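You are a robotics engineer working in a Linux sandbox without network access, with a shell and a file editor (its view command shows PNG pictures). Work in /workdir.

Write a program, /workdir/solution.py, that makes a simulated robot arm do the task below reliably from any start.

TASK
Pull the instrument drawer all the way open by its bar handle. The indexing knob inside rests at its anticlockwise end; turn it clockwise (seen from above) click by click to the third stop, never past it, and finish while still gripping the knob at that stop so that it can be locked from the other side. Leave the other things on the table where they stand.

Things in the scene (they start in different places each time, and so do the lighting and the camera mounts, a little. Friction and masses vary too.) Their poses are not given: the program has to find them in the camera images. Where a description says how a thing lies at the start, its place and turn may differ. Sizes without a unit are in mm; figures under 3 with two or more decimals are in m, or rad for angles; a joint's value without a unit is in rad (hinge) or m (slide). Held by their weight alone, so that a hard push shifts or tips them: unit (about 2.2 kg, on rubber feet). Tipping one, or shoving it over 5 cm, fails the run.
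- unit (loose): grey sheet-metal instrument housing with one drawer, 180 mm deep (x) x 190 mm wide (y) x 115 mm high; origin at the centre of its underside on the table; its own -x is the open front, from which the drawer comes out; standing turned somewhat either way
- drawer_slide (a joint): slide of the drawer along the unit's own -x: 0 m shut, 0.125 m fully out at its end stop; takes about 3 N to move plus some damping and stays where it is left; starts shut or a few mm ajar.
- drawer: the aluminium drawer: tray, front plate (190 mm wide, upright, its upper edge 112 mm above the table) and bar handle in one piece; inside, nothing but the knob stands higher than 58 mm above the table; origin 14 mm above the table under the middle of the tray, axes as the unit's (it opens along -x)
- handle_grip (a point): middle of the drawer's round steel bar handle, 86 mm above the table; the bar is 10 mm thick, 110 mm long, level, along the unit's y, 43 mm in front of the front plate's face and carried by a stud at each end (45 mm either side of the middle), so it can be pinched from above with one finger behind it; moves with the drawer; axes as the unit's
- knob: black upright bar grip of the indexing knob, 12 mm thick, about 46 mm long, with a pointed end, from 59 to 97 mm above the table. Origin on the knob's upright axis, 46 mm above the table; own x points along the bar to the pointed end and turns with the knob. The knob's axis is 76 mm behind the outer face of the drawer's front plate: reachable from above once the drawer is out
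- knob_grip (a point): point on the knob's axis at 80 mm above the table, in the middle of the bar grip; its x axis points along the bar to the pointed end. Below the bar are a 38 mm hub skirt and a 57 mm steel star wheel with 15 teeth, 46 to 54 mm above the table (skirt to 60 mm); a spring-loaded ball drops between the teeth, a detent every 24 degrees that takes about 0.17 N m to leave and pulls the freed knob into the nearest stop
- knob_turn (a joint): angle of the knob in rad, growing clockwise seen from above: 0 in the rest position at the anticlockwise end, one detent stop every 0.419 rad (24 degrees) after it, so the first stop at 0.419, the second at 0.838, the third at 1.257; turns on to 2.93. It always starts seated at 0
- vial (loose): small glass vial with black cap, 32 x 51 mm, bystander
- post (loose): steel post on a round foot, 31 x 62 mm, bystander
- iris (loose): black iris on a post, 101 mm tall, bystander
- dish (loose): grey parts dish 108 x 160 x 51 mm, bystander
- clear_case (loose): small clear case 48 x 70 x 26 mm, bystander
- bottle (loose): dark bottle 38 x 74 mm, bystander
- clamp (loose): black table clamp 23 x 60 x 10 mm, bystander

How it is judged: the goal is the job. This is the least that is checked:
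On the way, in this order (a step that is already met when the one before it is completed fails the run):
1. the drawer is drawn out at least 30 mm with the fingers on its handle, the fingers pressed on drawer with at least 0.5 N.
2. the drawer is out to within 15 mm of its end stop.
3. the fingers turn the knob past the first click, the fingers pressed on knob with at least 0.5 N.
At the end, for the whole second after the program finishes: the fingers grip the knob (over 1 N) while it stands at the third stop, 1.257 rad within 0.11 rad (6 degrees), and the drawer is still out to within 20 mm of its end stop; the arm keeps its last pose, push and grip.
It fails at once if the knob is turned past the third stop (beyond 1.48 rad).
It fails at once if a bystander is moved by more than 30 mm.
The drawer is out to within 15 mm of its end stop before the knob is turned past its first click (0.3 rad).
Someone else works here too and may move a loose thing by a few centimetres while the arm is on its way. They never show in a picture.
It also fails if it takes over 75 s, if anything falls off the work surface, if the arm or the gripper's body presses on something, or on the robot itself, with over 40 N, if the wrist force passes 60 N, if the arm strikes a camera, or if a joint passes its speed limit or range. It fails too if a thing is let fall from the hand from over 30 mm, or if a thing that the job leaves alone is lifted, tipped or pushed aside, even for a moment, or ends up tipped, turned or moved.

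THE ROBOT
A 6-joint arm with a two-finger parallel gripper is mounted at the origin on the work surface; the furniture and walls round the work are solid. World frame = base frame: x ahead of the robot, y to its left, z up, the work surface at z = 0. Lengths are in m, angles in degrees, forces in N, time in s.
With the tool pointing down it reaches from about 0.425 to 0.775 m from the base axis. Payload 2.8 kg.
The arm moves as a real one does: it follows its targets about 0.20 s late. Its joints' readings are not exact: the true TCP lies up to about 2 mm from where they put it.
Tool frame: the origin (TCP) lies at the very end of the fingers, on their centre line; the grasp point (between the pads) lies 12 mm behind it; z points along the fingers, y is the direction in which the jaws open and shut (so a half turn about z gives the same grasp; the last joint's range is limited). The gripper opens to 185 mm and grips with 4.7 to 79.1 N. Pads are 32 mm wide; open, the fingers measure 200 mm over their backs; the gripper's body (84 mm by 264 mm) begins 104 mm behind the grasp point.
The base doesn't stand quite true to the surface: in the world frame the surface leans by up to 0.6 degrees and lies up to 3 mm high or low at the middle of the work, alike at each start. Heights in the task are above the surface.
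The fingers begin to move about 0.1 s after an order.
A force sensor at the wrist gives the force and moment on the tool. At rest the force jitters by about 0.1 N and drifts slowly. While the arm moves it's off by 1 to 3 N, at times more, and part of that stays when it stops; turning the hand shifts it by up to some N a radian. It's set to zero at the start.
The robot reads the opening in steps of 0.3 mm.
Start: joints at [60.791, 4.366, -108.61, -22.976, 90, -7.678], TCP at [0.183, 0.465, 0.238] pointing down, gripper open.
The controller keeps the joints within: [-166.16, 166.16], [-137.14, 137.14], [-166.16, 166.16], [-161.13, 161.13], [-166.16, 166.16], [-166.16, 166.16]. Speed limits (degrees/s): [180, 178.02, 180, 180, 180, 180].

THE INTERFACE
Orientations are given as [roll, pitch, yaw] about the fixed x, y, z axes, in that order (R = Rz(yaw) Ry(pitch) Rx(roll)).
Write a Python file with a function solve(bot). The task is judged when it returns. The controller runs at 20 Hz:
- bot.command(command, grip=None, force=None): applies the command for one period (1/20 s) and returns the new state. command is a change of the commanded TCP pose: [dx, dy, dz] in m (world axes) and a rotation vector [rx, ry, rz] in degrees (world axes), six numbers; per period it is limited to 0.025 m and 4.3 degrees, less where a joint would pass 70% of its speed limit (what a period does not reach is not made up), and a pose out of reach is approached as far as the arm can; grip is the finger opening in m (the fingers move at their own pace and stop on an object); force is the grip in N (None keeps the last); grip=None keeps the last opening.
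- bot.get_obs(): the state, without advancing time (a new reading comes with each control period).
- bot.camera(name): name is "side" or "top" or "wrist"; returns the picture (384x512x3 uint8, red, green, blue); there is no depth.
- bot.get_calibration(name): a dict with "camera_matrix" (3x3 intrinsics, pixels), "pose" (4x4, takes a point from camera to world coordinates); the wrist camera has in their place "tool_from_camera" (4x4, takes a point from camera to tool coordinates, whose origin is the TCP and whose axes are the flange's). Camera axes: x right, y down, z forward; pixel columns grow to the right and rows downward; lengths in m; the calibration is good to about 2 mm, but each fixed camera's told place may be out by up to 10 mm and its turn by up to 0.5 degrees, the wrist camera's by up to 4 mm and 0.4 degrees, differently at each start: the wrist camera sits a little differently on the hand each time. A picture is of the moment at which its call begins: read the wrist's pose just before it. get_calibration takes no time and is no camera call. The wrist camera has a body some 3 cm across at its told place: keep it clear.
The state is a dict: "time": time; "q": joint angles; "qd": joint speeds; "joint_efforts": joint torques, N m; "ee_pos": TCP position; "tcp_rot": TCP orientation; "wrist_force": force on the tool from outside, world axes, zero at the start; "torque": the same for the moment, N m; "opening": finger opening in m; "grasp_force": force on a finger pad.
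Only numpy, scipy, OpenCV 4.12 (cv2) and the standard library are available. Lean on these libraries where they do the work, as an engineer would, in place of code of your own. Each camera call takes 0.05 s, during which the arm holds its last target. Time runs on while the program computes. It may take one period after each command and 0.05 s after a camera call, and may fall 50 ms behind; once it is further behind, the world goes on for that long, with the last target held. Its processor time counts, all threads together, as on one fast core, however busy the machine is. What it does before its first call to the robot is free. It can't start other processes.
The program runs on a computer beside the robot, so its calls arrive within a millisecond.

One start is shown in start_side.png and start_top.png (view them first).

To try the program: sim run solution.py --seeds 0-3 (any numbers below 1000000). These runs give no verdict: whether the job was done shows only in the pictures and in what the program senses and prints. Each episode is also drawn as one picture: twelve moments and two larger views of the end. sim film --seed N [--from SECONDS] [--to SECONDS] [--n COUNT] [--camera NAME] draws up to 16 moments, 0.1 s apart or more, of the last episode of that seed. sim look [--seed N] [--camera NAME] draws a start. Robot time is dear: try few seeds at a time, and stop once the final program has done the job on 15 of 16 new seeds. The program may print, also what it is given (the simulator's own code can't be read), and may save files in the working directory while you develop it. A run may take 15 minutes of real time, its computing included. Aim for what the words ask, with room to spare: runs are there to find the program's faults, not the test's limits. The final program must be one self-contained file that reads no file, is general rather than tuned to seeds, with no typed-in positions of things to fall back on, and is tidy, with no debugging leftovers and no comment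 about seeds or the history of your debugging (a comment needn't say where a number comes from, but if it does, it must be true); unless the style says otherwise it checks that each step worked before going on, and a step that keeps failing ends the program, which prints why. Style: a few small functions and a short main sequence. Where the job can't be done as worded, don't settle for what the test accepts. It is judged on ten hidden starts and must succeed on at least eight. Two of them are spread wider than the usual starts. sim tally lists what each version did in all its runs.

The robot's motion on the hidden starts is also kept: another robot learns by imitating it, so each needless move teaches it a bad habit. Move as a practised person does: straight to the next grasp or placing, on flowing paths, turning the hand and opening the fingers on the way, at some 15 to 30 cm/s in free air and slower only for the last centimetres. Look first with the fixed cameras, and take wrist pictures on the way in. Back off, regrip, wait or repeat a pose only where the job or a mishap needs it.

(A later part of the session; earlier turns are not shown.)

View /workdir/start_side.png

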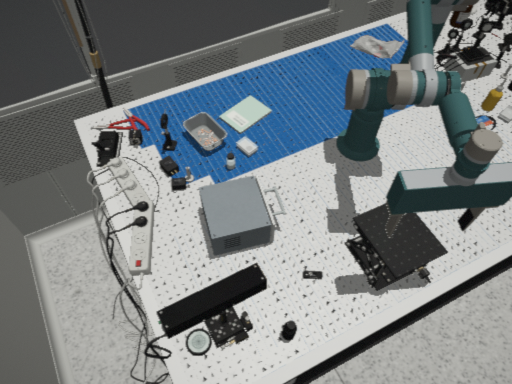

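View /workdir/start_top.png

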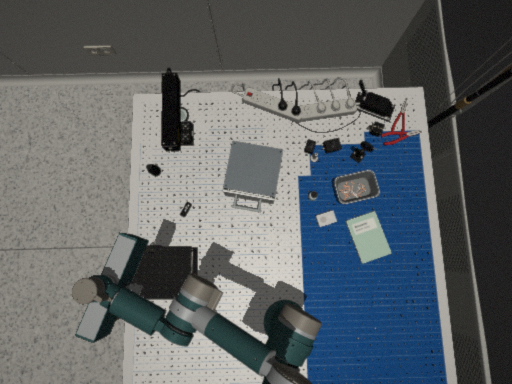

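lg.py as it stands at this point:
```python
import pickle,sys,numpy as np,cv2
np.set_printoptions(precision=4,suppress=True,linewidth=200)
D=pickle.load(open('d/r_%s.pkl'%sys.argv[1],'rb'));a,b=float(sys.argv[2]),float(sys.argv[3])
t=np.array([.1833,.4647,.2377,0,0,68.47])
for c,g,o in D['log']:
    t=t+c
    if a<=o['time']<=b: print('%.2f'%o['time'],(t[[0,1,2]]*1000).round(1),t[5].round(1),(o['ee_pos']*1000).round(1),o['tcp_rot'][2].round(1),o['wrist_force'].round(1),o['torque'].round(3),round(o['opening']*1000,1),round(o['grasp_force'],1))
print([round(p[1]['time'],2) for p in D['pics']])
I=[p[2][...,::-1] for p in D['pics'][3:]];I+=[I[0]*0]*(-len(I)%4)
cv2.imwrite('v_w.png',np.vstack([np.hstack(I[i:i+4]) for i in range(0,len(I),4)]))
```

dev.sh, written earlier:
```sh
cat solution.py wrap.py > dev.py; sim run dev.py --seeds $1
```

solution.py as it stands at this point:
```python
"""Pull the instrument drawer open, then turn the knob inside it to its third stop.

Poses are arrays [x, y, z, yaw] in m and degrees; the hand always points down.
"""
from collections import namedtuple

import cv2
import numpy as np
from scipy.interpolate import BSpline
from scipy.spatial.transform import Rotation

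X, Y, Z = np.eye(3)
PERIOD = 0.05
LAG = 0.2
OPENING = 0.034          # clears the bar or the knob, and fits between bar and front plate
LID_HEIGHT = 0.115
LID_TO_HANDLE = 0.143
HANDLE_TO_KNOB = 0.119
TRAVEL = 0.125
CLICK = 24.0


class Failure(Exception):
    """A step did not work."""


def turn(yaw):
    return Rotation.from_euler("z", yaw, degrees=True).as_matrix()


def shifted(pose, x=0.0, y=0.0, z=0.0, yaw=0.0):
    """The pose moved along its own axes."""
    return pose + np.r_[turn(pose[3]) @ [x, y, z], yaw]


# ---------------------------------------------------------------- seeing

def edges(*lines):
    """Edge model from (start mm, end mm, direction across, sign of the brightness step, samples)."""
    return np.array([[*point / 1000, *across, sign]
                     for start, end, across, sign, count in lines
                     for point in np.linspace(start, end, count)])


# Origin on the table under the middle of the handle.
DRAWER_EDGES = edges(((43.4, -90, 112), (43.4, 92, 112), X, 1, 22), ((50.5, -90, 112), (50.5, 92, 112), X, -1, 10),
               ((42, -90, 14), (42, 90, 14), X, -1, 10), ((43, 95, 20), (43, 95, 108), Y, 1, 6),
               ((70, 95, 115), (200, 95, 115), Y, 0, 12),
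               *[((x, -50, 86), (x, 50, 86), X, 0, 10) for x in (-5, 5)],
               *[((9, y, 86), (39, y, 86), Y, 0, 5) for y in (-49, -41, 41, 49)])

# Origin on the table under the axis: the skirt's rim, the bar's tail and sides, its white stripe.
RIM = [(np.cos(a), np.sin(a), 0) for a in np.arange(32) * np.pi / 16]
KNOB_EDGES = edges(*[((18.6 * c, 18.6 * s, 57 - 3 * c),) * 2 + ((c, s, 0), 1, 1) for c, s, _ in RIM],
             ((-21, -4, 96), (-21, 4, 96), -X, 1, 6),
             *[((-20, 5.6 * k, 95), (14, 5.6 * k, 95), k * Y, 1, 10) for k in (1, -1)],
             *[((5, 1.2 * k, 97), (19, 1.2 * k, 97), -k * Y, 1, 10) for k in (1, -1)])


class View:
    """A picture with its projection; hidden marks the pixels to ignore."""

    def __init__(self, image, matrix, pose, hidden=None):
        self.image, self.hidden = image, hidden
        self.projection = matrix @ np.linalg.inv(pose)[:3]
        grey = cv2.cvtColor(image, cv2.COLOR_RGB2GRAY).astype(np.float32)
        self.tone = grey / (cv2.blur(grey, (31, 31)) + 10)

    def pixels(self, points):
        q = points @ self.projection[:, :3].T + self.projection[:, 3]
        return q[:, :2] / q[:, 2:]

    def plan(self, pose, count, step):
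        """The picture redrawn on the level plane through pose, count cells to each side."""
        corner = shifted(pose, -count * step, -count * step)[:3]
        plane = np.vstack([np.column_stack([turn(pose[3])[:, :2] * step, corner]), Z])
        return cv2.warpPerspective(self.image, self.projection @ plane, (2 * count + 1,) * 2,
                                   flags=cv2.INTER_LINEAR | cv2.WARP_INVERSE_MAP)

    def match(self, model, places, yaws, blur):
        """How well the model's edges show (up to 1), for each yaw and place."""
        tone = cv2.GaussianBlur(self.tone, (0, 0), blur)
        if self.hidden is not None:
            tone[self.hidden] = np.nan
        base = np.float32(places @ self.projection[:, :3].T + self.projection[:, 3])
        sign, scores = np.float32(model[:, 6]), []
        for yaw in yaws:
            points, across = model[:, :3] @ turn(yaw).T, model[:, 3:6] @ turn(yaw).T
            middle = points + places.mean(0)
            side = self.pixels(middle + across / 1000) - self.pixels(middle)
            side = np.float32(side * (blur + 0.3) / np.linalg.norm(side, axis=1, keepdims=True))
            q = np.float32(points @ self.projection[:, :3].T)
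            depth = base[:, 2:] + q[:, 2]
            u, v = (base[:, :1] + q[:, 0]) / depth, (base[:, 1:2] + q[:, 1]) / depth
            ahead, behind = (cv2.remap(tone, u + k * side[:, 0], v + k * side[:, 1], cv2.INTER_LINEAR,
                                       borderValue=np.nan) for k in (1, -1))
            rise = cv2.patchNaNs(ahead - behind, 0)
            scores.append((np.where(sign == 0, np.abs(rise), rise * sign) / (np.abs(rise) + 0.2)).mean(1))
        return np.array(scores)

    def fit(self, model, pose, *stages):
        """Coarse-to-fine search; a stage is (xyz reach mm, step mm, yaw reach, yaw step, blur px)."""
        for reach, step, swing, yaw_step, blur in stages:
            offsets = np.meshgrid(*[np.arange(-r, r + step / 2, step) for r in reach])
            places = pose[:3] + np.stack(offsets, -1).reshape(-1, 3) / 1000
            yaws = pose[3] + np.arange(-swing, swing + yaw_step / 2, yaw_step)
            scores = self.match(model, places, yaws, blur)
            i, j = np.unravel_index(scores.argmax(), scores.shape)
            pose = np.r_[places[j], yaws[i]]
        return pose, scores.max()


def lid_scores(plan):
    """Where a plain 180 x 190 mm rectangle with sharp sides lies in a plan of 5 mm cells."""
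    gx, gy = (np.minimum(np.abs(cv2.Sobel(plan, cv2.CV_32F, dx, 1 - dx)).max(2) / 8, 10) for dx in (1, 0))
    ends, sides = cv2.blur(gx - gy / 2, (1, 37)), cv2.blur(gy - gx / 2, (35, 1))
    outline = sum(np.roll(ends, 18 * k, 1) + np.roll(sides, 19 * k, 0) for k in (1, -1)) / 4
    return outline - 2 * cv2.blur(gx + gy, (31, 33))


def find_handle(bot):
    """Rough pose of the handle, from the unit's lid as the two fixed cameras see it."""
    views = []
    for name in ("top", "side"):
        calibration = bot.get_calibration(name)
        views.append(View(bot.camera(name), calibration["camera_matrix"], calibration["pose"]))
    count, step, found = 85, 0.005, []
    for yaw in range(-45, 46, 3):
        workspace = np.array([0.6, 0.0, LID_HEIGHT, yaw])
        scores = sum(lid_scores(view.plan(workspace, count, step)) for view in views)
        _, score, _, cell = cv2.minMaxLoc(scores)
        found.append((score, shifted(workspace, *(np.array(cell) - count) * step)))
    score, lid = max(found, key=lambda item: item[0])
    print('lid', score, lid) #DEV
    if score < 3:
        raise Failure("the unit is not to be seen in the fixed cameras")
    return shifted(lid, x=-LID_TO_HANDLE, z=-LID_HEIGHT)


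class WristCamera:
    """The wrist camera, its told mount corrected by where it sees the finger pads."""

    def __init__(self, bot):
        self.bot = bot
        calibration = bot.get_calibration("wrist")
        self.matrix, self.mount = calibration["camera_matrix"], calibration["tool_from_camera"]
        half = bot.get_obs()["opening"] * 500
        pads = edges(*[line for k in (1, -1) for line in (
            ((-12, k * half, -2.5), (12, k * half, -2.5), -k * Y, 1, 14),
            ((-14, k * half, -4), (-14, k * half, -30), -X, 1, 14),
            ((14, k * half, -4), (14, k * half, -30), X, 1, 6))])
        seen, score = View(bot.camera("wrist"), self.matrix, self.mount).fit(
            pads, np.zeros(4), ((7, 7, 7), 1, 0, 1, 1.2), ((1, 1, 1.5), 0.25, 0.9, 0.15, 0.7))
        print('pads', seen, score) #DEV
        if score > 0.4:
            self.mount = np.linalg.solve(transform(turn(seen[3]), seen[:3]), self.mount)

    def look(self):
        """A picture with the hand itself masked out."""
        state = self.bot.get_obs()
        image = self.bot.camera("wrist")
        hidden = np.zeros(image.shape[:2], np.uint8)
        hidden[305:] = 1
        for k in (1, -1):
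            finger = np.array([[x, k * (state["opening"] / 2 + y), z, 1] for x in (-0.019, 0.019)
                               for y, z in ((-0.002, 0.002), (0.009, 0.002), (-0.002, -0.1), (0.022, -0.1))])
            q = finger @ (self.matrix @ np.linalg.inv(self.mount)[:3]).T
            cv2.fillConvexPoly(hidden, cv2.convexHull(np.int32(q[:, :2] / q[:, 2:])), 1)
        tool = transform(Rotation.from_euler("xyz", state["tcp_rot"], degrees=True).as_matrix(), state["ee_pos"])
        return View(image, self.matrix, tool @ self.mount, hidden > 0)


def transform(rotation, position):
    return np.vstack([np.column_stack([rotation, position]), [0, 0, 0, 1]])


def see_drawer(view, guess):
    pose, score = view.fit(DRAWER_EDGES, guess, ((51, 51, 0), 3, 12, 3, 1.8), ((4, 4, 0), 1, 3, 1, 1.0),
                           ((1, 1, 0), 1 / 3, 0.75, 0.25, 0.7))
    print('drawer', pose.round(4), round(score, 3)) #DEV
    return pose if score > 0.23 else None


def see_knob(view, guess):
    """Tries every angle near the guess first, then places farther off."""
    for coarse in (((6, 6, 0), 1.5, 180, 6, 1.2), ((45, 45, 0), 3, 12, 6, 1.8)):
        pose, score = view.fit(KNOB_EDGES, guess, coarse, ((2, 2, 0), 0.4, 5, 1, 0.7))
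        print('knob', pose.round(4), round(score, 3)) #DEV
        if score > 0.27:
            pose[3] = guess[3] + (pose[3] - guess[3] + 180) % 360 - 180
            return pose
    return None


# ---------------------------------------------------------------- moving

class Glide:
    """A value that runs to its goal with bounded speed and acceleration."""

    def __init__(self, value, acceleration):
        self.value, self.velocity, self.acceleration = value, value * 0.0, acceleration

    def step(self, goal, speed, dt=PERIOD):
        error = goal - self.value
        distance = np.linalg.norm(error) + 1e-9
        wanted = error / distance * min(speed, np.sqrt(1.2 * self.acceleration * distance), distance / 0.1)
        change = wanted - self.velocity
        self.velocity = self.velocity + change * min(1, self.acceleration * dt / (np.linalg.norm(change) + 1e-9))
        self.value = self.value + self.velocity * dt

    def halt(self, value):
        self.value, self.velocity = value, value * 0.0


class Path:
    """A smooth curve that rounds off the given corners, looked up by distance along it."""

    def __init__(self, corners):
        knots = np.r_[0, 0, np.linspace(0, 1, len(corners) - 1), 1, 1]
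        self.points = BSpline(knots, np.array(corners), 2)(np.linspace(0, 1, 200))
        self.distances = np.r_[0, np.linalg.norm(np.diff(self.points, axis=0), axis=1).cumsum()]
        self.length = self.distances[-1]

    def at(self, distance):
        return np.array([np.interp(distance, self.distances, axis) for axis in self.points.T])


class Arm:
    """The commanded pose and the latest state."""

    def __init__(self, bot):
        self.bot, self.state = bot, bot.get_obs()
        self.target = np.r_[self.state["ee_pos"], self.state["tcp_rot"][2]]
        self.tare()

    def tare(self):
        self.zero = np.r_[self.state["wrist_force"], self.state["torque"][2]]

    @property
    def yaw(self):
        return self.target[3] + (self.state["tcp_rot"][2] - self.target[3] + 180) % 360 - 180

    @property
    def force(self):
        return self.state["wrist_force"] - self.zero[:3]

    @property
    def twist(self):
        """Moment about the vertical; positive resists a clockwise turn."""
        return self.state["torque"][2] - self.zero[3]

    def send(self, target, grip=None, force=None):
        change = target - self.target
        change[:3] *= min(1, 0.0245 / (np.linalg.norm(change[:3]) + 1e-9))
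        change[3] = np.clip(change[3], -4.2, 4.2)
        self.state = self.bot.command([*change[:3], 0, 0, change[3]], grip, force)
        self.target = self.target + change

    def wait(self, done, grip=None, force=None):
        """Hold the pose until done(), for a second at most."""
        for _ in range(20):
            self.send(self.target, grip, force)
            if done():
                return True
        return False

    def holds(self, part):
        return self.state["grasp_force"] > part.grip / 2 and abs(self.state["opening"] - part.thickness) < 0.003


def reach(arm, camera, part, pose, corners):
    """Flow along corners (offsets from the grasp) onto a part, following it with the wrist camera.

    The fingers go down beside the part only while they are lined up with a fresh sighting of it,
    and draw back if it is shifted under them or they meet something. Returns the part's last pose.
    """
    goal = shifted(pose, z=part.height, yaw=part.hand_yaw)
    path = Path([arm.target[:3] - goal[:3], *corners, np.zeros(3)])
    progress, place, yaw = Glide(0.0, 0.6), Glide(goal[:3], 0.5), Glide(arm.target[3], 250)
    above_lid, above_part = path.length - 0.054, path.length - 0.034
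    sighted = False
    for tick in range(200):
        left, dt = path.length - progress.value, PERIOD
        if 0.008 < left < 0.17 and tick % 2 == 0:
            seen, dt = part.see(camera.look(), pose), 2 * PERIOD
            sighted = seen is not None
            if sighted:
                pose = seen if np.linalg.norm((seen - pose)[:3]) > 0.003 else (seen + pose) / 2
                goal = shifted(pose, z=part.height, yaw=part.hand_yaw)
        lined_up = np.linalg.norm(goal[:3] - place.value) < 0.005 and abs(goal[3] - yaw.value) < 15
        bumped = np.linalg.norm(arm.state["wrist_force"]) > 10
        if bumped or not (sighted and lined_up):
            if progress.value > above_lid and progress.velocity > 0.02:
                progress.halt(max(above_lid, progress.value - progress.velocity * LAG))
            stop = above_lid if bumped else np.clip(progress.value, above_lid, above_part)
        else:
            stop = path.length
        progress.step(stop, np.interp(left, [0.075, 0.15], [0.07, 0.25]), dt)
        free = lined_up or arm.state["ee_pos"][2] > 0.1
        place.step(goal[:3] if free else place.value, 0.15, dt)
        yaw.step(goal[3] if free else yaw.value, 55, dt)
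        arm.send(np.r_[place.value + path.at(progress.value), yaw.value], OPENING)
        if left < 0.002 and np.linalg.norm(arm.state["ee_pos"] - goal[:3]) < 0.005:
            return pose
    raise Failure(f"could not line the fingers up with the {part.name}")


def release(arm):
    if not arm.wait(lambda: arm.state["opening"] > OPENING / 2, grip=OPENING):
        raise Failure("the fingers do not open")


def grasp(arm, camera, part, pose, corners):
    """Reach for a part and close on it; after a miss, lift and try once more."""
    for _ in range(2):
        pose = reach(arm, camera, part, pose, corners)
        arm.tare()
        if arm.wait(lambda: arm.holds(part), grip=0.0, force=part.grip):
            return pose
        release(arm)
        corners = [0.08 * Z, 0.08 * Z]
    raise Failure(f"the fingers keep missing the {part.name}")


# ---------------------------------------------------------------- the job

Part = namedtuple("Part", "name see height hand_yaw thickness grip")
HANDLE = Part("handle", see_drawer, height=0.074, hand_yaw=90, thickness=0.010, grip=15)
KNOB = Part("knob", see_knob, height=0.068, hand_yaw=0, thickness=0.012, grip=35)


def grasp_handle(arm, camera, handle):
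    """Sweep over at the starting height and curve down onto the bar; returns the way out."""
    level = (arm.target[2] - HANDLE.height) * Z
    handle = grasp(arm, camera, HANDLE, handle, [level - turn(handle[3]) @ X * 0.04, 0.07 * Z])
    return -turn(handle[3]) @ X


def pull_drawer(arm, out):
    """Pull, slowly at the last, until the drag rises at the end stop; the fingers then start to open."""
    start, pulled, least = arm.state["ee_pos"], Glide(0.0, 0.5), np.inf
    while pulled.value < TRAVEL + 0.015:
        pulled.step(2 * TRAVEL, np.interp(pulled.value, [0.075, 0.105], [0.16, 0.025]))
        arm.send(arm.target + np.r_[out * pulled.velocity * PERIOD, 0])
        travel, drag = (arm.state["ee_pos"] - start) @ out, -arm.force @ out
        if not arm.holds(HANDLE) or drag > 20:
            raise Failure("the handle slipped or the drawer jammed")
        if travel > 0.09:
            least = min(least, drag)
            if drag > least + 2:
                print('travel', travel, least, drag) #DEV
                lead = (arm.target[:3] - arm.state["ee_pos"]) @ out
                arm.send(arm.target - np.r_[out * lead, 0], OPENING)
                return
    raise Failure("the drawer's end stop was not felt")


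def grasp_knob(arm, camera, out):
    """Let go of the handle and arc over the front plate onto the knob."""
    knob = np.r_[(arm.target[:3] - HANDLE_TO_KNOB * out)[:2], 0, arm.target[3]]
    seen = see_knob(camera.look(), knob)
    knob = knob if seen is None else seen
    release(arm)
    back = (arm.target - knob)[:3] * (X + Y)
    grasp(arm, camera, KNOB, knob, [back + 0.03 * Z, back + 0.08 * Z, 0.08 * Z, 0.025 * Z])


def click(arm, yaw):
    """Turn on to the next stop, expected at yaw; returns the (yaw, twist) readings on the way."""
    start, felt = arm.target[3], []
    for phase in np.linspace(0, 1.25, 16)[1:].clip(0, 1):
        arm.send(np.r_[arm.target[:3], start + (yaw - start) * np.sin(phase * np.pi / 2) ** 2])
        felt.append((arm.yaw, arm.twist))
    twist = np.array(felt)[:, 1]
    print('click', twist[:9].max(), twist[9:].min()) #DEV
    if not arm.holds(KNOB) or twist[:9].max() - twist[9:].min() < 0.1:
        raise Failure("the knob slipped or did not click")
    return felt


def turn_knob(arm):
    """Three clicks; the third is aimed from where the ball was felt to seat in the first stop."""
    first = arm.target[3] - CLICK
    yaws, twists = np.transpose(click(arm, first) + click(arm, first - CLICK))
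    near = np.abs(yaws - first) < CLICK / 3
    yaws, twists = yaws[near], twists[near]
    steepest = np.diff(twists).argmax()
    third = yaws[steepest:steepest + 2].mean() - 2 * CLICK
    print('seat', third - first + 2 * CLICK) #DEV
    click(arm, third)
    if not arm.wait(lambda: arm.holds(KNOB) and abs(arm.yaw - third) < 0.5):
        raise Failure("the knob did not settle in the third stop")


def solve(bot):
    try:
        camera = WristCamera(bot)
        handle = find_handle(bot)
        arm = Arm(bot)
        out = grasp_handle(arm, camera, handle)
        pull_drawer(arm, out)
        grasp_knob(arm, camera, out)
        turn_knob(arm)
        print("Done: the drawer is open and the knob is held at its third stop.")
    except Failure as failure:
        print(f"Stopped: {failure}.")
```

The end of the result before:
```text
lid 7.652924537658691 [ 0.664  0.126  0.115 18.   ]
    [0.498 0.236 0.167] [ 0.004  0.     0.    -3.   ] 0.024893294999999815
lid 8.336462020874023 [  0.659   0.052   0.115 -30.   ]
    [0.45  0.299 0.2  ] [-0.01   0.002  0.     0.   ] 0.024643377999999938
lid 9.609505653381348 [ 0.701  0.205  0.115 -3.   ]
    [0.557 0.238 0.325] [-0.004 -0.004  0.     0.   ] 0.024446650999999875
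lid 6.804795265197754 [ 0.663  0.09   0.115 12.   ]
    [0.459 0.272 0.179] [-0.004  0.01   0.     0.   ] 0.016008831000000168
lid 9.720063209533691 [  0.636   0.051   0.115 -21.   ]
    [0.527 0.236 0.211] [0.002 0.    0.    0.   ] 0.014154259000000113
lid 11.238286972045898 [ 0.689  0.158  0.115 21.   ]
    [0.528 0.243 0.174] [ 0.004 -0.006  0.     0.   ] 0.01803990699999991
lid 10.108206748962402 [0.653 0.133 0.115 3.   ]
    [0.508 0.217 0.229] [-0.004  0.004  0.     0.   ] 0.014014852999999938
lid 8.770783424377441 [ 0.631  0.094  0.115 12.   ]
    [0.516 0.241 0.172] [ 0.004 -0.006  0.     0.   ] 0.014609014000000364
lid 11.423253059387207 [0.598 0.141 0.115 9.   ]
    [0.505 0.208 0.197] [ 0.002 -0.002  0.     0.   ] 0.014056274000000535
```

```bash
cd /workdir; python3 - <<'E'
s=open('solution.py').read()
s=s.replace('''    return shifted(lid, x=-LID_TO_HANDLE, z=-LID_HEIGHT)
''','''    # The lid is nearly square: its front is the side at which the drawer shows.
    sides = [shifted(shifted(lid, yaw=yaw), x=-LID_TO_HANDLE, z=-LID_HEIGHT)
             for yaw in (0, 90, -90) if abs(lid[3] + yaw) < 70]
    fits = [views[0].fit(DRAWER_EDGES, side, ((18, 18, 0), 2, 3, 3, 0.7)) for side in sides]
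    return max(fits, key=lambda item: item[1])[0]
''')
open('solution.py','w').write(s)
E
mv d/r_* old/; sh dev.sh 8-13
```

```text
seed 8: ran (12.82 s, 0.12 s of it while the program computed)
  peaks (forces smoothed over 0.04 s; joint_speed as a share of its limit): {'wrist_N': 11.66, 'joint_speed': 0.4}; upsets: ['unit was moved 16 mm at 3.2 s']
  printed:
    pads [-0.001  -0.0015 -0.001   0.6   ] 0.6674511
    lid 10.108206748962402 [0.6531 0.133  0.115  3.    ]
    drawer [0.509  0.1338 0.     3.    ] 0.344
    drawer [0.5086 0.1338 0.     3.    ] 0.341
    drawer [0.5081 0.1348 0.     2.75  ] 0.378
    drawer [0.5078 0.1346 0.     2.875 ] 0.409
    drawer [0.5075 0.1345 0.     2.875 ] 0.415
    drawer [0.5071 0.1345 0.     2.875 ] 0.401
    drawer [0.5071 0.1345 0.     2.875 ] 0.394
    drawer [0.516  0.1475 0.     2.875 ] 0.376
    drawer [0.5156 0.1478 0.     2.625 ] 0.378
    drawer [0.5161 0.148  0.     2.75  ] 0.381
    drawer [0.516  0.1478 0.     2.75  ] 0.387
    drawer [0.5163 0.1471 0.     3.    ] 0.383
    drawer [0.5158 0.1471 0.     2.875 ] 0.374
    travel 0.11799626097373622 2.3019607061136034 8.662608207831713
    knob [ 0.5158  0.1463  0.     36.875 ] 0.427
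    knob [ 0.5158  0.1459  0.     36.875 ] 0.433
    knob [ 0.5173  0.1468  0.     38.875 ] 0.443
    knob [ 0.5178  0.1472  0.     36.875 ] 0.437
    knob [ 0.5184  0.1468  0.     40.375 ] 0.367
    knob [ 0.5166  0.1468  0.     35.875 ] 0.416
    knob [ 0.5176  0.1468  0.     38.375 ] 0.506
    knob [ 0.5166  0.1468  0.     36.875 ] 0.565
    knob [ 0.5158  0.1464  0.     37.375 ] 0.566
    knob [ 0.5164  0.1466  0.     36.375 ] 0.569
    knob [ 0.516   0.1466  0.     37.875 ] 0.55
    knob [ 0.5162  0.1466  0.     39.375 ] 0.55
    click 0.2067332467730537 -0.13802526685093588
    click 0.19207132345961905 -0.13628132941744373
    seat 0.45296467994610623
    click 0.19757027685538514 -0.10076259218840777
    Done: the drawer is open and the knob is held at its third stop.
    d/r_3047.pkl
seed 9: ran (13.06 s, 0.06 s of it while the program computed)
  peaks (forces smoothed over 0.04 s; joint_speed as a share of its limit): {'wrist_N': 11.15, 'joint_speed': 0.45}; upsets: ['unit was moved 22 mm at 3.3 s']
  printed:
    pads [ 0.0005  0.0013 -0.0005  0.    ] 0.6139172
    lid 8.770783424377441 [ 0.6312  0.0935  0.115  12.    ]
    drawer [ 0.4874  0.0538  0.     12.75  ] 0.219
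    drawer [ 0.4844  0.0611  0.     12.25  ] 0.3
    drawer [ 0.486   0.0548  0.     12.75  ] 0.342
    drawer [ 0.4857  0.0538  0.     13.    ] 0.328
    drawer [ 0.4849  0.0553  0.     12.125 ] 0.336
    drawer [ 0.485   0.0548  0.     12.25  ] 0.338
    drawer [ 0.4849  0.0548  0.     12.375 ] 0.339
    drawer [ 0.466   0.0441  0.     12.375 ] 0.284
    drawer [ 0.467   0.0418  0.     13.375 ] 0.28
    drawer [ 0.4659  0.0436  0.     12.375 ] 0.286
    drawer [ 0.4655  0.044   0.     12.125 ] 0.327
    drawer [ 0.4655  0.044   0.     12.125 ] 0.323
    drawer [ 0.4657  0.0438  0.     12.25  ] 0.311
    travel 0.11926807525112064 2.5451413785418207 8.973455242796563
    knob [ 0.4643  0.0415  0.     44.25  ] 0.302
    knob [ 0.4651  0.0419  0.     46.25  ] 0.345
    knob [ 0.4651  0.0425  0.     45.25  ] 0.393
    knob [ 0.4664  0.0436  0.     47.25  ] 0.41
    knob [ 0.4664  0.0436  0.     48.25  ] 0.321
    knob [ 0.4656  0.0436  0.     45.25  ] 0.37
    knob [ 0.4662  0.0438  0.     49.25  ] 0.435
    knob [ 0.4652  0.0436  0.     46.75  ] 0.507
    knob [ 0.4652  0.0432  0.     47.25  ] 0.497
    knob [ 0.465   0.0434  0.     47.25  ] 0.508
    knob [ 0.4648  0.043   0.     48.25  ] 0.493
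    knob [ 0.465   0.0432  0.     47.75  ] 0.499
    click 0.19317235506483826 -0.1083870949852128
    click 0.21406600764875855 -0.08988846891081168
    seat 0.5291248143287106
    click 0.24150396471792446 -0.06621122803937622
    Done: the drawer is open and the knob is held at its third stop.
    d/r_6703.pkl
seed 10: ran (12.54 s, 0.09 s of it while the program computed)
  peaks (forces smoothed over 0.04 s; joint_speed as a share of its limit): {'wrist_N': 11.8, 'joint_speed': 0.42}
  printed:
    pads [-0.0018 -0.0035  0.0025 -0.15  ] 0.6539104
    lid 11.259601593017578 [0.5995 0.1005 0.115  6.    ]
    drawer [0.4583 0.0895 0.     6.25  ] 0.223
    drawer [0.4589 0.0812 0.     6.75  ] 0.262
    drawer [0.4596 0.0752 0.     6.75  ] 0.319
    drawer [0.4596 0.0732 0.     5.75  ] 0.342
    drawer [0.4593 0.0725 0.     6.    ] 0.304
    drawer [0.4594 0.0727 0.     5.875 ] 0.296
    drawer [0.4594 0.0724 0.     6.    ] 0.289
    drawer [0.4594 0.0727 0.     6.    ] 0.283
    drawer [0.4594 0.0724 0.     6.    ] 0.271
    drawer [0.4594 0.0725 0.     6.    ] 0.27
    travel 0.12052934194297259 1.976735271596908 8.334700421697255
    knob [ 0.4578  0.0717  0.     43.    ] 0.428
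    knob [ 0.4574  0.0725  0.     40.    ] 0.438
    knob [ 0.4572  0.0725  0.     39.5   ] 0.446
    knob [ 0.457   0.0727  0.     39.5   ] 0.422
    knob [ 0.4579  0.0732  0.     41.    ] 0.41
    knob [ 0.458   0.0732  0.     40.5   ] 0.452
    knob [ 0.4578  0.073   0.     39.5   ] 0.525
    knob [ 0.4574  0.073   0.     40.    ] 0.569
    knob [ 0.4576  0.073   0.     43.    ] 0.589
    knob [ 0.4576  0.0726  0.     43.5   ] 0.624
    knob [ 0.4576  0.0728  0.     42.5   ] 0.629
    knob [ 0.4576  0.0728  0.     42.5   ] 0.614
    click 0.20535750994200241 -0.11297186086083331
    click 0.211787881273514 -0.10669876018279052
    seat -0.20181090740253183
    click 0.1962273291470088 -0.12063614973929399
    Done: the drawer is open and the knob is held at its third stop.
    d/r_4719.pkl
seed 11: ran (1.54 s, 0.09 s of it while the program computed)
  peaks (forces smoothed over 0.04 s; joint_speed as a share of its limit): {'wrist_N': 0.15, 'joint_speed': 0.0}
  printed:
    pads [-0.0033  0.0013  0.0018  0.3   ] 0.6240746
    lid 2.6867003440856934 [  0.5366   0.0665   0.115  -24.    ]
    Stopped: the unit is not to be seen in the fixed cameras.
    d/r_1731.pkl
seed 12: ran (12.5 s, 0.1 s of it while the program computed)
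  peaks (forces smoothed over 0.04 s; joint_speed as a share of its limit): {'wrist_N': 11.7, 'joint_speed': 0.33}
  printed:
    pads [ 0.0015 -0.0013 -0.0025  0.    ] 0.64905596
    lid 11.40239143371582 [  0.6825   0.173    0.115  -18.    ]
    drawer [  0.5512   0.2105   0.     -16.75  ] 0.467
    drawer [  0.5505   0.2102   0.     -17.5   ] 0.379
    drawer [  0.5505   0.2103   0.     -17.625 ] 0.358
    drawer [  0.5503   0.2103   0.     -17.625 ] 0.354
    drawer [  0.5502   0.211    0.     -18.    ] 0.358
    drawer [  0.5503   0.2107   0.     -17.75  ] 0.344
    drawer [  0.55   0.21   0.   -17.5 ] 0.343
    drawer [  0.5502   0.21     0.     -17.375 ] 0.341
    drawer [  0.5502   0.2105   0.     -17.75  ] 0.341
    drawer [  0.5502   0.2103   0.     -17.625 ] 0.336
    travel 0.12382479826719975 2.5485418511221174 8.245790783006226
    knob [ 0.5434  0.211   0.     16.375 ] 0.377
    knob [ 0.5445  0.2098  0.     19.375 ] 0.44
    knob [ 0.5444  0.2108  0.     15.875 ] 0.478
    knob [ 0.5454  0.211   0.     16.875 ] 0.464
    knob [ 0.5459  0.2108  0.     18.875 ] 0.395
    knob [ 0.5445  0.2112  0.     15.875 ] 0.419
    knob [ 0.5453  0.211   0.     16.875 ] 0.514
    knob [ 0.5455  0.211   0.     18.875 ] 0.552
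    knob [ 0.5449  0.2106  0.     17.875 ] 0.578
    knob [ 0.5447  0.2112  0.     17.875 ] 0.566
    knob [ 0.5445  0.2106  0.     18.875 ] 0.565
    knob [ 0.5451  0.2112  0.     17.375 ] 0.548
    click 0.1828825338768473 -0.11148021937025629
    click 0.19886124634445895 -0.09550309553008623
    seat 1.4282033862013606
    click 0.21332642873220023 -0.07783055176529896
    Done: the drawer is open and the knob is held at its third stop.
    d/r_0342.pkl
seed 13: ran (12.85 s, 0.1 s of it while the program computed)
  peaks (forces smoothed over 0.04 s; joint_speed as a share of its limit): {'wrist_N': 11.65, 'joint_speed': 0.44}; upsets: ['unit was moved 32 mm at 2.6 s']
  printed:
    pads [ 0.      0.0018 -0.0013  0.15  ] 0.61070865
    lid 8.193718910217285 [0.6467 0.0884 0.115  9.    ]
    drawer [0.4758 0.0734 0.     9.    ] 0.179
    drawer [0.5108 0.074  0.     8.    ] 0.271
    drawer [0.4932 0.047  0.     7.75  ] 0.25
    drawer [0.4948 0.0384 0.     8.5   ] 0.271
    drawer [0.4948 0.0384 0.     8.5   ] 0.264
    drawer [0.4942 0.0404 0.     8.5   ] 0.281
    drawer [0.4942 0.04   0.     8.75  ] 0.28
    drawer [0.4943 0.0394 0.     8.375 ] 0.293
    drawer [0.494  0.0395 0.     8.25  ] 0.284
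    drawer [0.4938 0.0392 0.     8.125 ] 0.279
    travel 0.12567490123947284 2.3504857333125546 9.078539348548073
    knob [ 0.4872  0.0359  0.     42.25  ] 0.326
    knob [ 0.4868  0.0363  0.     42.25  ] 0.393
    knob [ 0.487   0.0365  0.     42.25  ] 0.399
    knob [ 0.4877  0.0374  0.     43.25  ] 0.42
    knob [ 0.4881  0.0379  0.     41.75  ] 0.371
    knob [ 0.4881  0.0374  0.     45.25  ] 0.385
    knob [ 0.4883  0.0378  0.     43.75  ] 0.455
    knob [ 0.4877  0.0372  0.     42.75  ] 0.517
    knob [ 0.4879  0.0374  0.     43.25  ] 0.518
    knob [ 0.4879  0.0374  0.     43.25  ] 0.529
    knob [ 0.4875  0.037   0.     44.25  ] 0.519
    knob [ 0.4877  0.0372  0.     43.75  ] 0.508
    click 0.19936523362857905 -0.13801817752276624
    click 0.1809486810088953 -0.16034942874403232
    seat 0.48242315865175556
    click 0.16844763822973424 -0.19224403122052813
    Done: the drawer is open and the knob is held at its third stop.
    d/r_1759.pkl
seed 8 drawn, picture: /workdir/pics/film_21_8.png
seed 9 drawn, picture: /workdir/pics/film_21_9.png
seed 10 drawn, picture: /workdir/pics/film_21_10.png
seed 12 drawn, picture: /workdir/pics/film_21_12.png
seed 13 drawn, picture: /workdir/pics/film_21_13.png
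6 run
```

```bash
cd /workdir; cat > v2.py <<'E'
import pickle,numpy as np,cv2
R=[]
for n in ['1731','4719','1759']:
    D=pickle.load(open('d/r_%s.pkl'%n,'rb'));P=D['pics']
    R.append(np.hstack([P[1][2],P[2][2],P[min(len(P)-1,9)][2] if len(P)>3 else P[0][2]]))
cv2.imwrite('v_w.png',cv2.resize(np.vstack(R)[...,::-1],None,fx=1.3,fy=1.3,interpolation=cv2.INTER_CUBIC))
E
python3 v2.py; python3 lg.py 3047 2.4 5 | cut -c1-100;python3 lg.py 1759 2.2 4 | cut -c1-100; python3 v2.py
```

View /workdir/v_w.png

```text
2.42 [495.7 133.1 172.3] 93.0 [473.7 144.8 206.1] 93.0 [ 3.4 -1.3 -0. ] [-0.085 -0.091  0.024] 34.0 
2.47 [497.7 133.2 165.6] 93.0 [480.6 141.2 199.9] 93.0 [ 2.3 -1.6  0.3] [-0.077 -0.048  0.029] 34.0 
2.57 [500.2 133.9 154.7] 92.9 [492.5 137.4 186.9] 93.0 [ 2.8 -1.1 -0.9] [-0.03  -0.095  0.022] 34.0 
2.62 [501.1 133.9 150.6] 92.9 [496.2 136.5 180.8] 93.0 [ 2.3 -1.  -0.3] [-0.036 -0.033  0.02 ] 34.0 
2.72 [502.3 134.2 143.2] 92.9 [500.5 136.  168.2] 93.0 [ 1.5  0.1 -1. ] [-0.015 -0.007  0.02 ] 34.0 
2.77 [502.9 134.2 139.8] 92.9 [501.7 135.9 163. ] 93.0 [ 1.2 -0.8 -0.4] [-0.021  0.022  0.024] 34.0 
2.87 [503.7 134.3 132.9] 92.9 [504.  136.  154.2] 93.0 [ 1.9 -0.8 -0.4] [0.008 0.001 0.021] 34.0 0.0
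2.92 [504.2 134.3 129.4] 92.9 [504.7 136.  150.2] 93.0 [ 1.8 -0.5  0.1] [-0.005  0.018  0.024] 34.0 
3.02 [504.8 134.4 122.5] 92.9 [505.2 135.7 141.2] 92.9 [ 1.1 -1.1  0.2] [0.001 0.004 0.025] 34.0 0.0
3.07 [505.2 134.4 119. ] 92.9 [505.1 135.5 136.9] 92.9 [ 0.8 -1.4 -0.1] [-0.001  0.029  0.026] 34.0 
3.17 [505.7 134.4 112. ] 92.9 [505.4 135.2 128.5] 92.9 [ 1.7 -0.5 -0.3] [-0.011  0.007  0.03 ] 34.0 
3.22 [506.  134.4 108.5] 92.9 [505.5 135.1 124.7] 92.9 [ 1.5 -0.6  0. ] [-0.011  0.014  0.026] 34.0 
3.32 [507.4 138.5 122.5] 92.9 [506.  135.  117.2] 92.9 [ 2.2 -0.6  0.1] [-0.007 -0.035  0.038] 34.0 
3.37 [509.5 141.6 122.5] 92.9 [505.1 134.8 114. ] 92.9 [ 0.6 -0.7 -4. ] [-0.033  0.118  0.031] 34.0 
3.47 [512.9 147.1 122.5] 92.8 [505.1 135.7 114.4] 92.8 [ 0.6 -0.9 -1. ] [-0.056  0.045  0.025] 34.0 
3.52 [514.1 148.8 121. ] 92.8 [506.6 137.3 116.3] 92.7 [ 1.  -1.3 -0.6] [-0.067  0.022  0.034] 34.0 
3.62 [514.3 147.9 114. ] 92.8 [511.7 142.7 121.7] 92.7 [ 1.7 -0.3  1.3] [ 0.027 -0.022  0.017] 34.0 
3.67 [514.6 147.8 110.5] 92.8 [513.8 144.9 123.2] 92.7 [ 2.8 -0.   3. ] [ 0.051 -0.096  0.029] 34.0 
3.77 [515.  147.8 103.6] 92.8 [514.2 147.  118.6] 92.8 [ 1.3 -0.8 -0.1] [0.007 0.03  0.027] 34.0 0.0
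3.82 [515.3 147.8 100.1] 92.8 [515.6 147.6 116.3] 92.8 [ 1.9 -0.5 -0. ] [0.01  0.017 0.034] 34.0 0.0
3.92 [515.8 147.5  93.1] 92.9 [517.1 148.2 109.9] 92.8 [ 2.4 -0.3 -0.3] [ 0.016 -0.018  0.026] 34.0 
3.97 [515.9 147.5  89.6] 92.9 [516.7 148.2 106. ] 92.8 [ 1.5 -0.2 -0.3] [-0.007  0.022  0.042] 34.0 
4.07 [515.9 147.3  82.6] 92.9 [516.3 148.1  98. ] 92.8 [ 1.6 -0.1 -0.2] [-0.01   0.002  0.023] 34.0 
4.12 [516.  147.3  79.1] 92.9 [516.2 148.1  94.4] 92.8 [ 1.5 -0.8 -0.3] [-0.012  0.017  0.024] 34.0 
4.17 [516.  147.3  76.5] 92.9 [516.4 148.1  91. ] 92.8 [ 1.7 -0.9  0.2] [-0.001 -0.005  0.043] 34.0 
4.22 [516.  147.3  75.3] 92.9 [516.4 148.1  87.2] 92.8 [ 1.5 -0.4 -0.2] [-0.006 -0.007  0.015] 34.0 
4.27 [516.  147.3  74.6] 92.9 [516.1 148.   83.4] 92.8 [ 1.7 -0.7 -0.7] [0.001 0.005 0.035] 34.0 0.0
4.32 [516.  147.3  74.3] 92.9 [515.8 148.   80.2] 92.8 [ 1.7 -0.7 -0.6] [-0.009  0.01   0.031] 34.0 
4.37 [516.  147.3  74.1] 92.9 [515.6 148.   78. ] 92.8 [ 1.4 -0.3 -0.6] [-0.015  0.021  0.029] 34.0 
4.42 [516.  147.3  74.1] 92.9 [515.7 148.   76.7] 92.9 [ 1.7 -0.5 -0.3] [-0.007 -0.001  0.029] 34.0 
4.47 [516.  147.3  74.1] 92.9 [515.8 148.   76. ] 92.9 [ 1.5 -0.8 -0.1] [-0.005  0.003  0.028] 34.0 
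4.52 [516.  147.3  74.1] 92.9 [516.  148.   75.7] 92.9 [ 1.7 -0.7 -0. ] [-0.01   0.009  0.034] 30.0 
4.57 [516.  147.3  74.1] 92.9 [516.2 148.1  75.6] 92.9 [ 1.6 -0.7  0.1] [-0.012  0.003  0.025] 22.5 
4.62 [516.  147.3  74.1] 92.9 [516.3 148.1  75.5] 92.9 [ 1.6 -0.5  0.2] [-0.016  0.02   0.03 ] 13.7 
4.67 [516.  147.3  74.1] 92.9 [516.3 148.1  75.5] 92.9 [ 0.5 -1.   1.5] [-0.067  0.246 -0.14 ] 9.7 1
4.72 [514.8 147.3  74.1] 92.9 [516.3 148.1  75.5] 92.9 [-0.4 -1.   2.8] [-0.125  0.539 -0.134] 9.7 1
4.77 [512.3 147.1  74.1] 92.9 [516.3 148.1  75.5] 92.9 [ 0.7 -0.6  2.4] [-0.062  0.285 -0.137] 9.7 1
4.82 [508.5 147.   74.1] 92.9 [516.3 148.1  75.5] 92.9 [5.3 0.3 1.6] [ 0.112 -0.784 -0.137] 9.7 15.0
4.87 [503.5 146.7  74.1] 92.9 [515.8 148.   75.3] 92.9 [5.6 1.1 9.2] [ 0.323 -0.823 -0.126] 9.7 15.0
4.92 [497.3 146.4  74.1] 92.9 [514.7 147.9  75.3] 92.9 [6.2 3.8 9.8] [ 0.943 -0.929 -0.127] 9.7 15.0
4.97 [489.8 146.   74.1] 92.9 [512.  147.8  75.3] 92.9 [6.  4.4 9.7] [ 1.166 -0.956 -0.138] 9.7 15.0
[0.0, 0.05, 0.1, 2.17, 2.32, 2.47, 2.62, 2.77, 2.92, 3.07, 3.22, 3.37, 3.52, 3.67, 3.82, 3.97, 6.37,
2.20 [450.3 114.2 217.9] 99.0 [419.7 153.3 226.8] 99.1 [-0.5 -0.9  0.3] [-0.014  0.015  0.002] 34.0 
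2.25 [458.3 104.8 215.7] 99.0 [427.6 143.7 225.4] 99.1 [ 0.9 -2.1  0.1] [-0.016  0.013  0.003] 34.0 
2.30 [466.3  95.6 213. ] 99.0 [435.4 134.1 223.8] 99.1 [-0.  -1.3  0.2] [-0.024  0.01   0.013] 34.0 
2.35 [474.4  86.6 209.8] 99.0 [443.3 124.6 222.1] 99.1 [-0.1 -1.  -0.5] [-0.013  0.023  0.007] 34.0 
2.45 [490.5  70.9 200.2] 99.0 [458.6 106.6 217.7] 99.1 [ 0.6 -1.9  0.2] [-0.088 -0.063  0.005] 34.0 
2.50 [497.2  66.9 192.2] 99.0 [465.6  98.8 215.4] 99.1 [-0.6 -0.4  0.9] [0.037 0.091 0.   ] 34.0 0.0
2.60 [499.3  70.4 175.4] 98.0 [481.6  83.5 207.7] 99.1 [ 1.2 -2.2  0.9] [-0.122 -0.087 -0.003] 34.0 
2.65 [500.3  71.5 168.2] 98.0 [487.9  78.2 202.3] 98.9 [ 0.8 -3.   0.8] [-0.153 -0.069  0.005] 34.0 
2.75 [498.9  68.8 156.8] 97.8 [498.3  73.9 190.4] 98.4 [ 1.5 -1.2  0.4] [-0.042 -0.091 -0.003] 34.0 
2.80 [497.4  66.2 152.4] 97.8 [500.5  73.2 183.7] 98.4 [ 0.9 -0.4  0.3] [-0.007 -0.05   0.   ] 34.0 
2.90 [494.3  56.  144.6] 98.5 [501.1  70.9 170.2] 98.1 [-0.1 -0.5 -0.6] [ 0.004 -0.008  0.007] 34.0 
2.95 [493.4  50.9 141.2] 98.5 [500.5  69.1 164.8] 98.1 [ 0.4  0.4 -0.2] [0.092 0.014 0.006] 34.0 0.0
3.05 [491.9  42.3 134.3] 98.5 [498.8  61.8 155.5] 98.4 [-0.2 -1.  -0.7] [-0.029  0.03  -0.004] 34.0 
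3.10 [491.5  39.2 130.8] 98.5 [497.9  57.8 151.8] 98.4 [-0.6 -0.4  0.2] [0.028 0.04  0.013] 34.0 0.0
3.20 [491.5  37.9 123.9] 98.5 [496.6  49.2 144.4] 98.5 [ 0.3 -1.6  0. ] [-0.051  0.038  0.01 ] 34.0 
3.25 [492.   38.3 120.4] 98.5 [495.9  45.8 140.8] 98.5 [ 0.4 -1.6  0.8] [-0.053  0.029 -0.003] 34.0 
3.35 [492.7  39.4 113.4] 98.6 [495.4  41.8 133.4] 98.5 [-0.  -1.1 -0.2] [-0.043  0.016  0.005] 34.0 
3.40 [493.   39.5 109.9] 98.6 [495.2  40.9 129.7] 98.5 [ 0.1 -1.3 -0.1] [-0.046  0.036  0.007] 34.0 
3.50 [493.5  39.4 102.9] 98.5 [495.   40.5 121.4] 98.6 [-0.3 -0.5 -0.3] [-0.013  0.009  0.007] 34.0 
3.55 [493.7  39.4  99.5] 98.5 [494.9  40.5 117.5] 98.6 [ 0.2 -0.8  0.2] [ 0.005  0.026 -0.002] 34.0 
3.65 [493.9  39.5  92.5] 98.4 [494.8  40.4 109.5] 98.6 [ 0.5 -1.1 -0.4] [-0.017 -0.004  0.002] 34.0 
3.70 [494.   39.5  89. ] 98.4 [494.8  40.3 105.7] 98.6 [-0.5 -1.1 -0.7] [0.    0.013 0.006] 34.0 0.0
3.80 [494.   39.4  82. ] 98.3 [494.8  40.2  98.1] 98.6 [ 0.1 -1.2 -0.1] [-0.008  0.007  0.004] 34.0 
3.85 [494.   39.4  78.5] 98.3 [494.8  40.2  94.6] 98.6 [-0.3 -0.8 -0.4] [-0.018  0.013  0.002] 34.0 
3.90 [494.   39.4  76.2] 98.3 [495.   40.1  91. ] 98.5 [ 0.4 -1.1  0.4] [-0.008  0.006  0.007] 34.0 
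3.95 [494.1  39.4  75.1] 98.3 [494.9  40.1  87.2] 98.5 [-0.3 -1.   0.4] [-0.02  -0.009 -0.002] 34.0 
4.00 [494.1  39.4  74.5] 98.3 [494.6  40.   83.4] 98.4 [ 0.5 -1.5 -0.2] [-0.005 -0.004 -0.   ] 34.0 
[0.0, 0.05, 0.1, 2.35, 2.5, 2.65, 2.8, 2.95, 3.1, 3.25, 3.4, 3.55, 3.7, 6.4, 7.05, 7.2, 7.35, 7.5, 7
```

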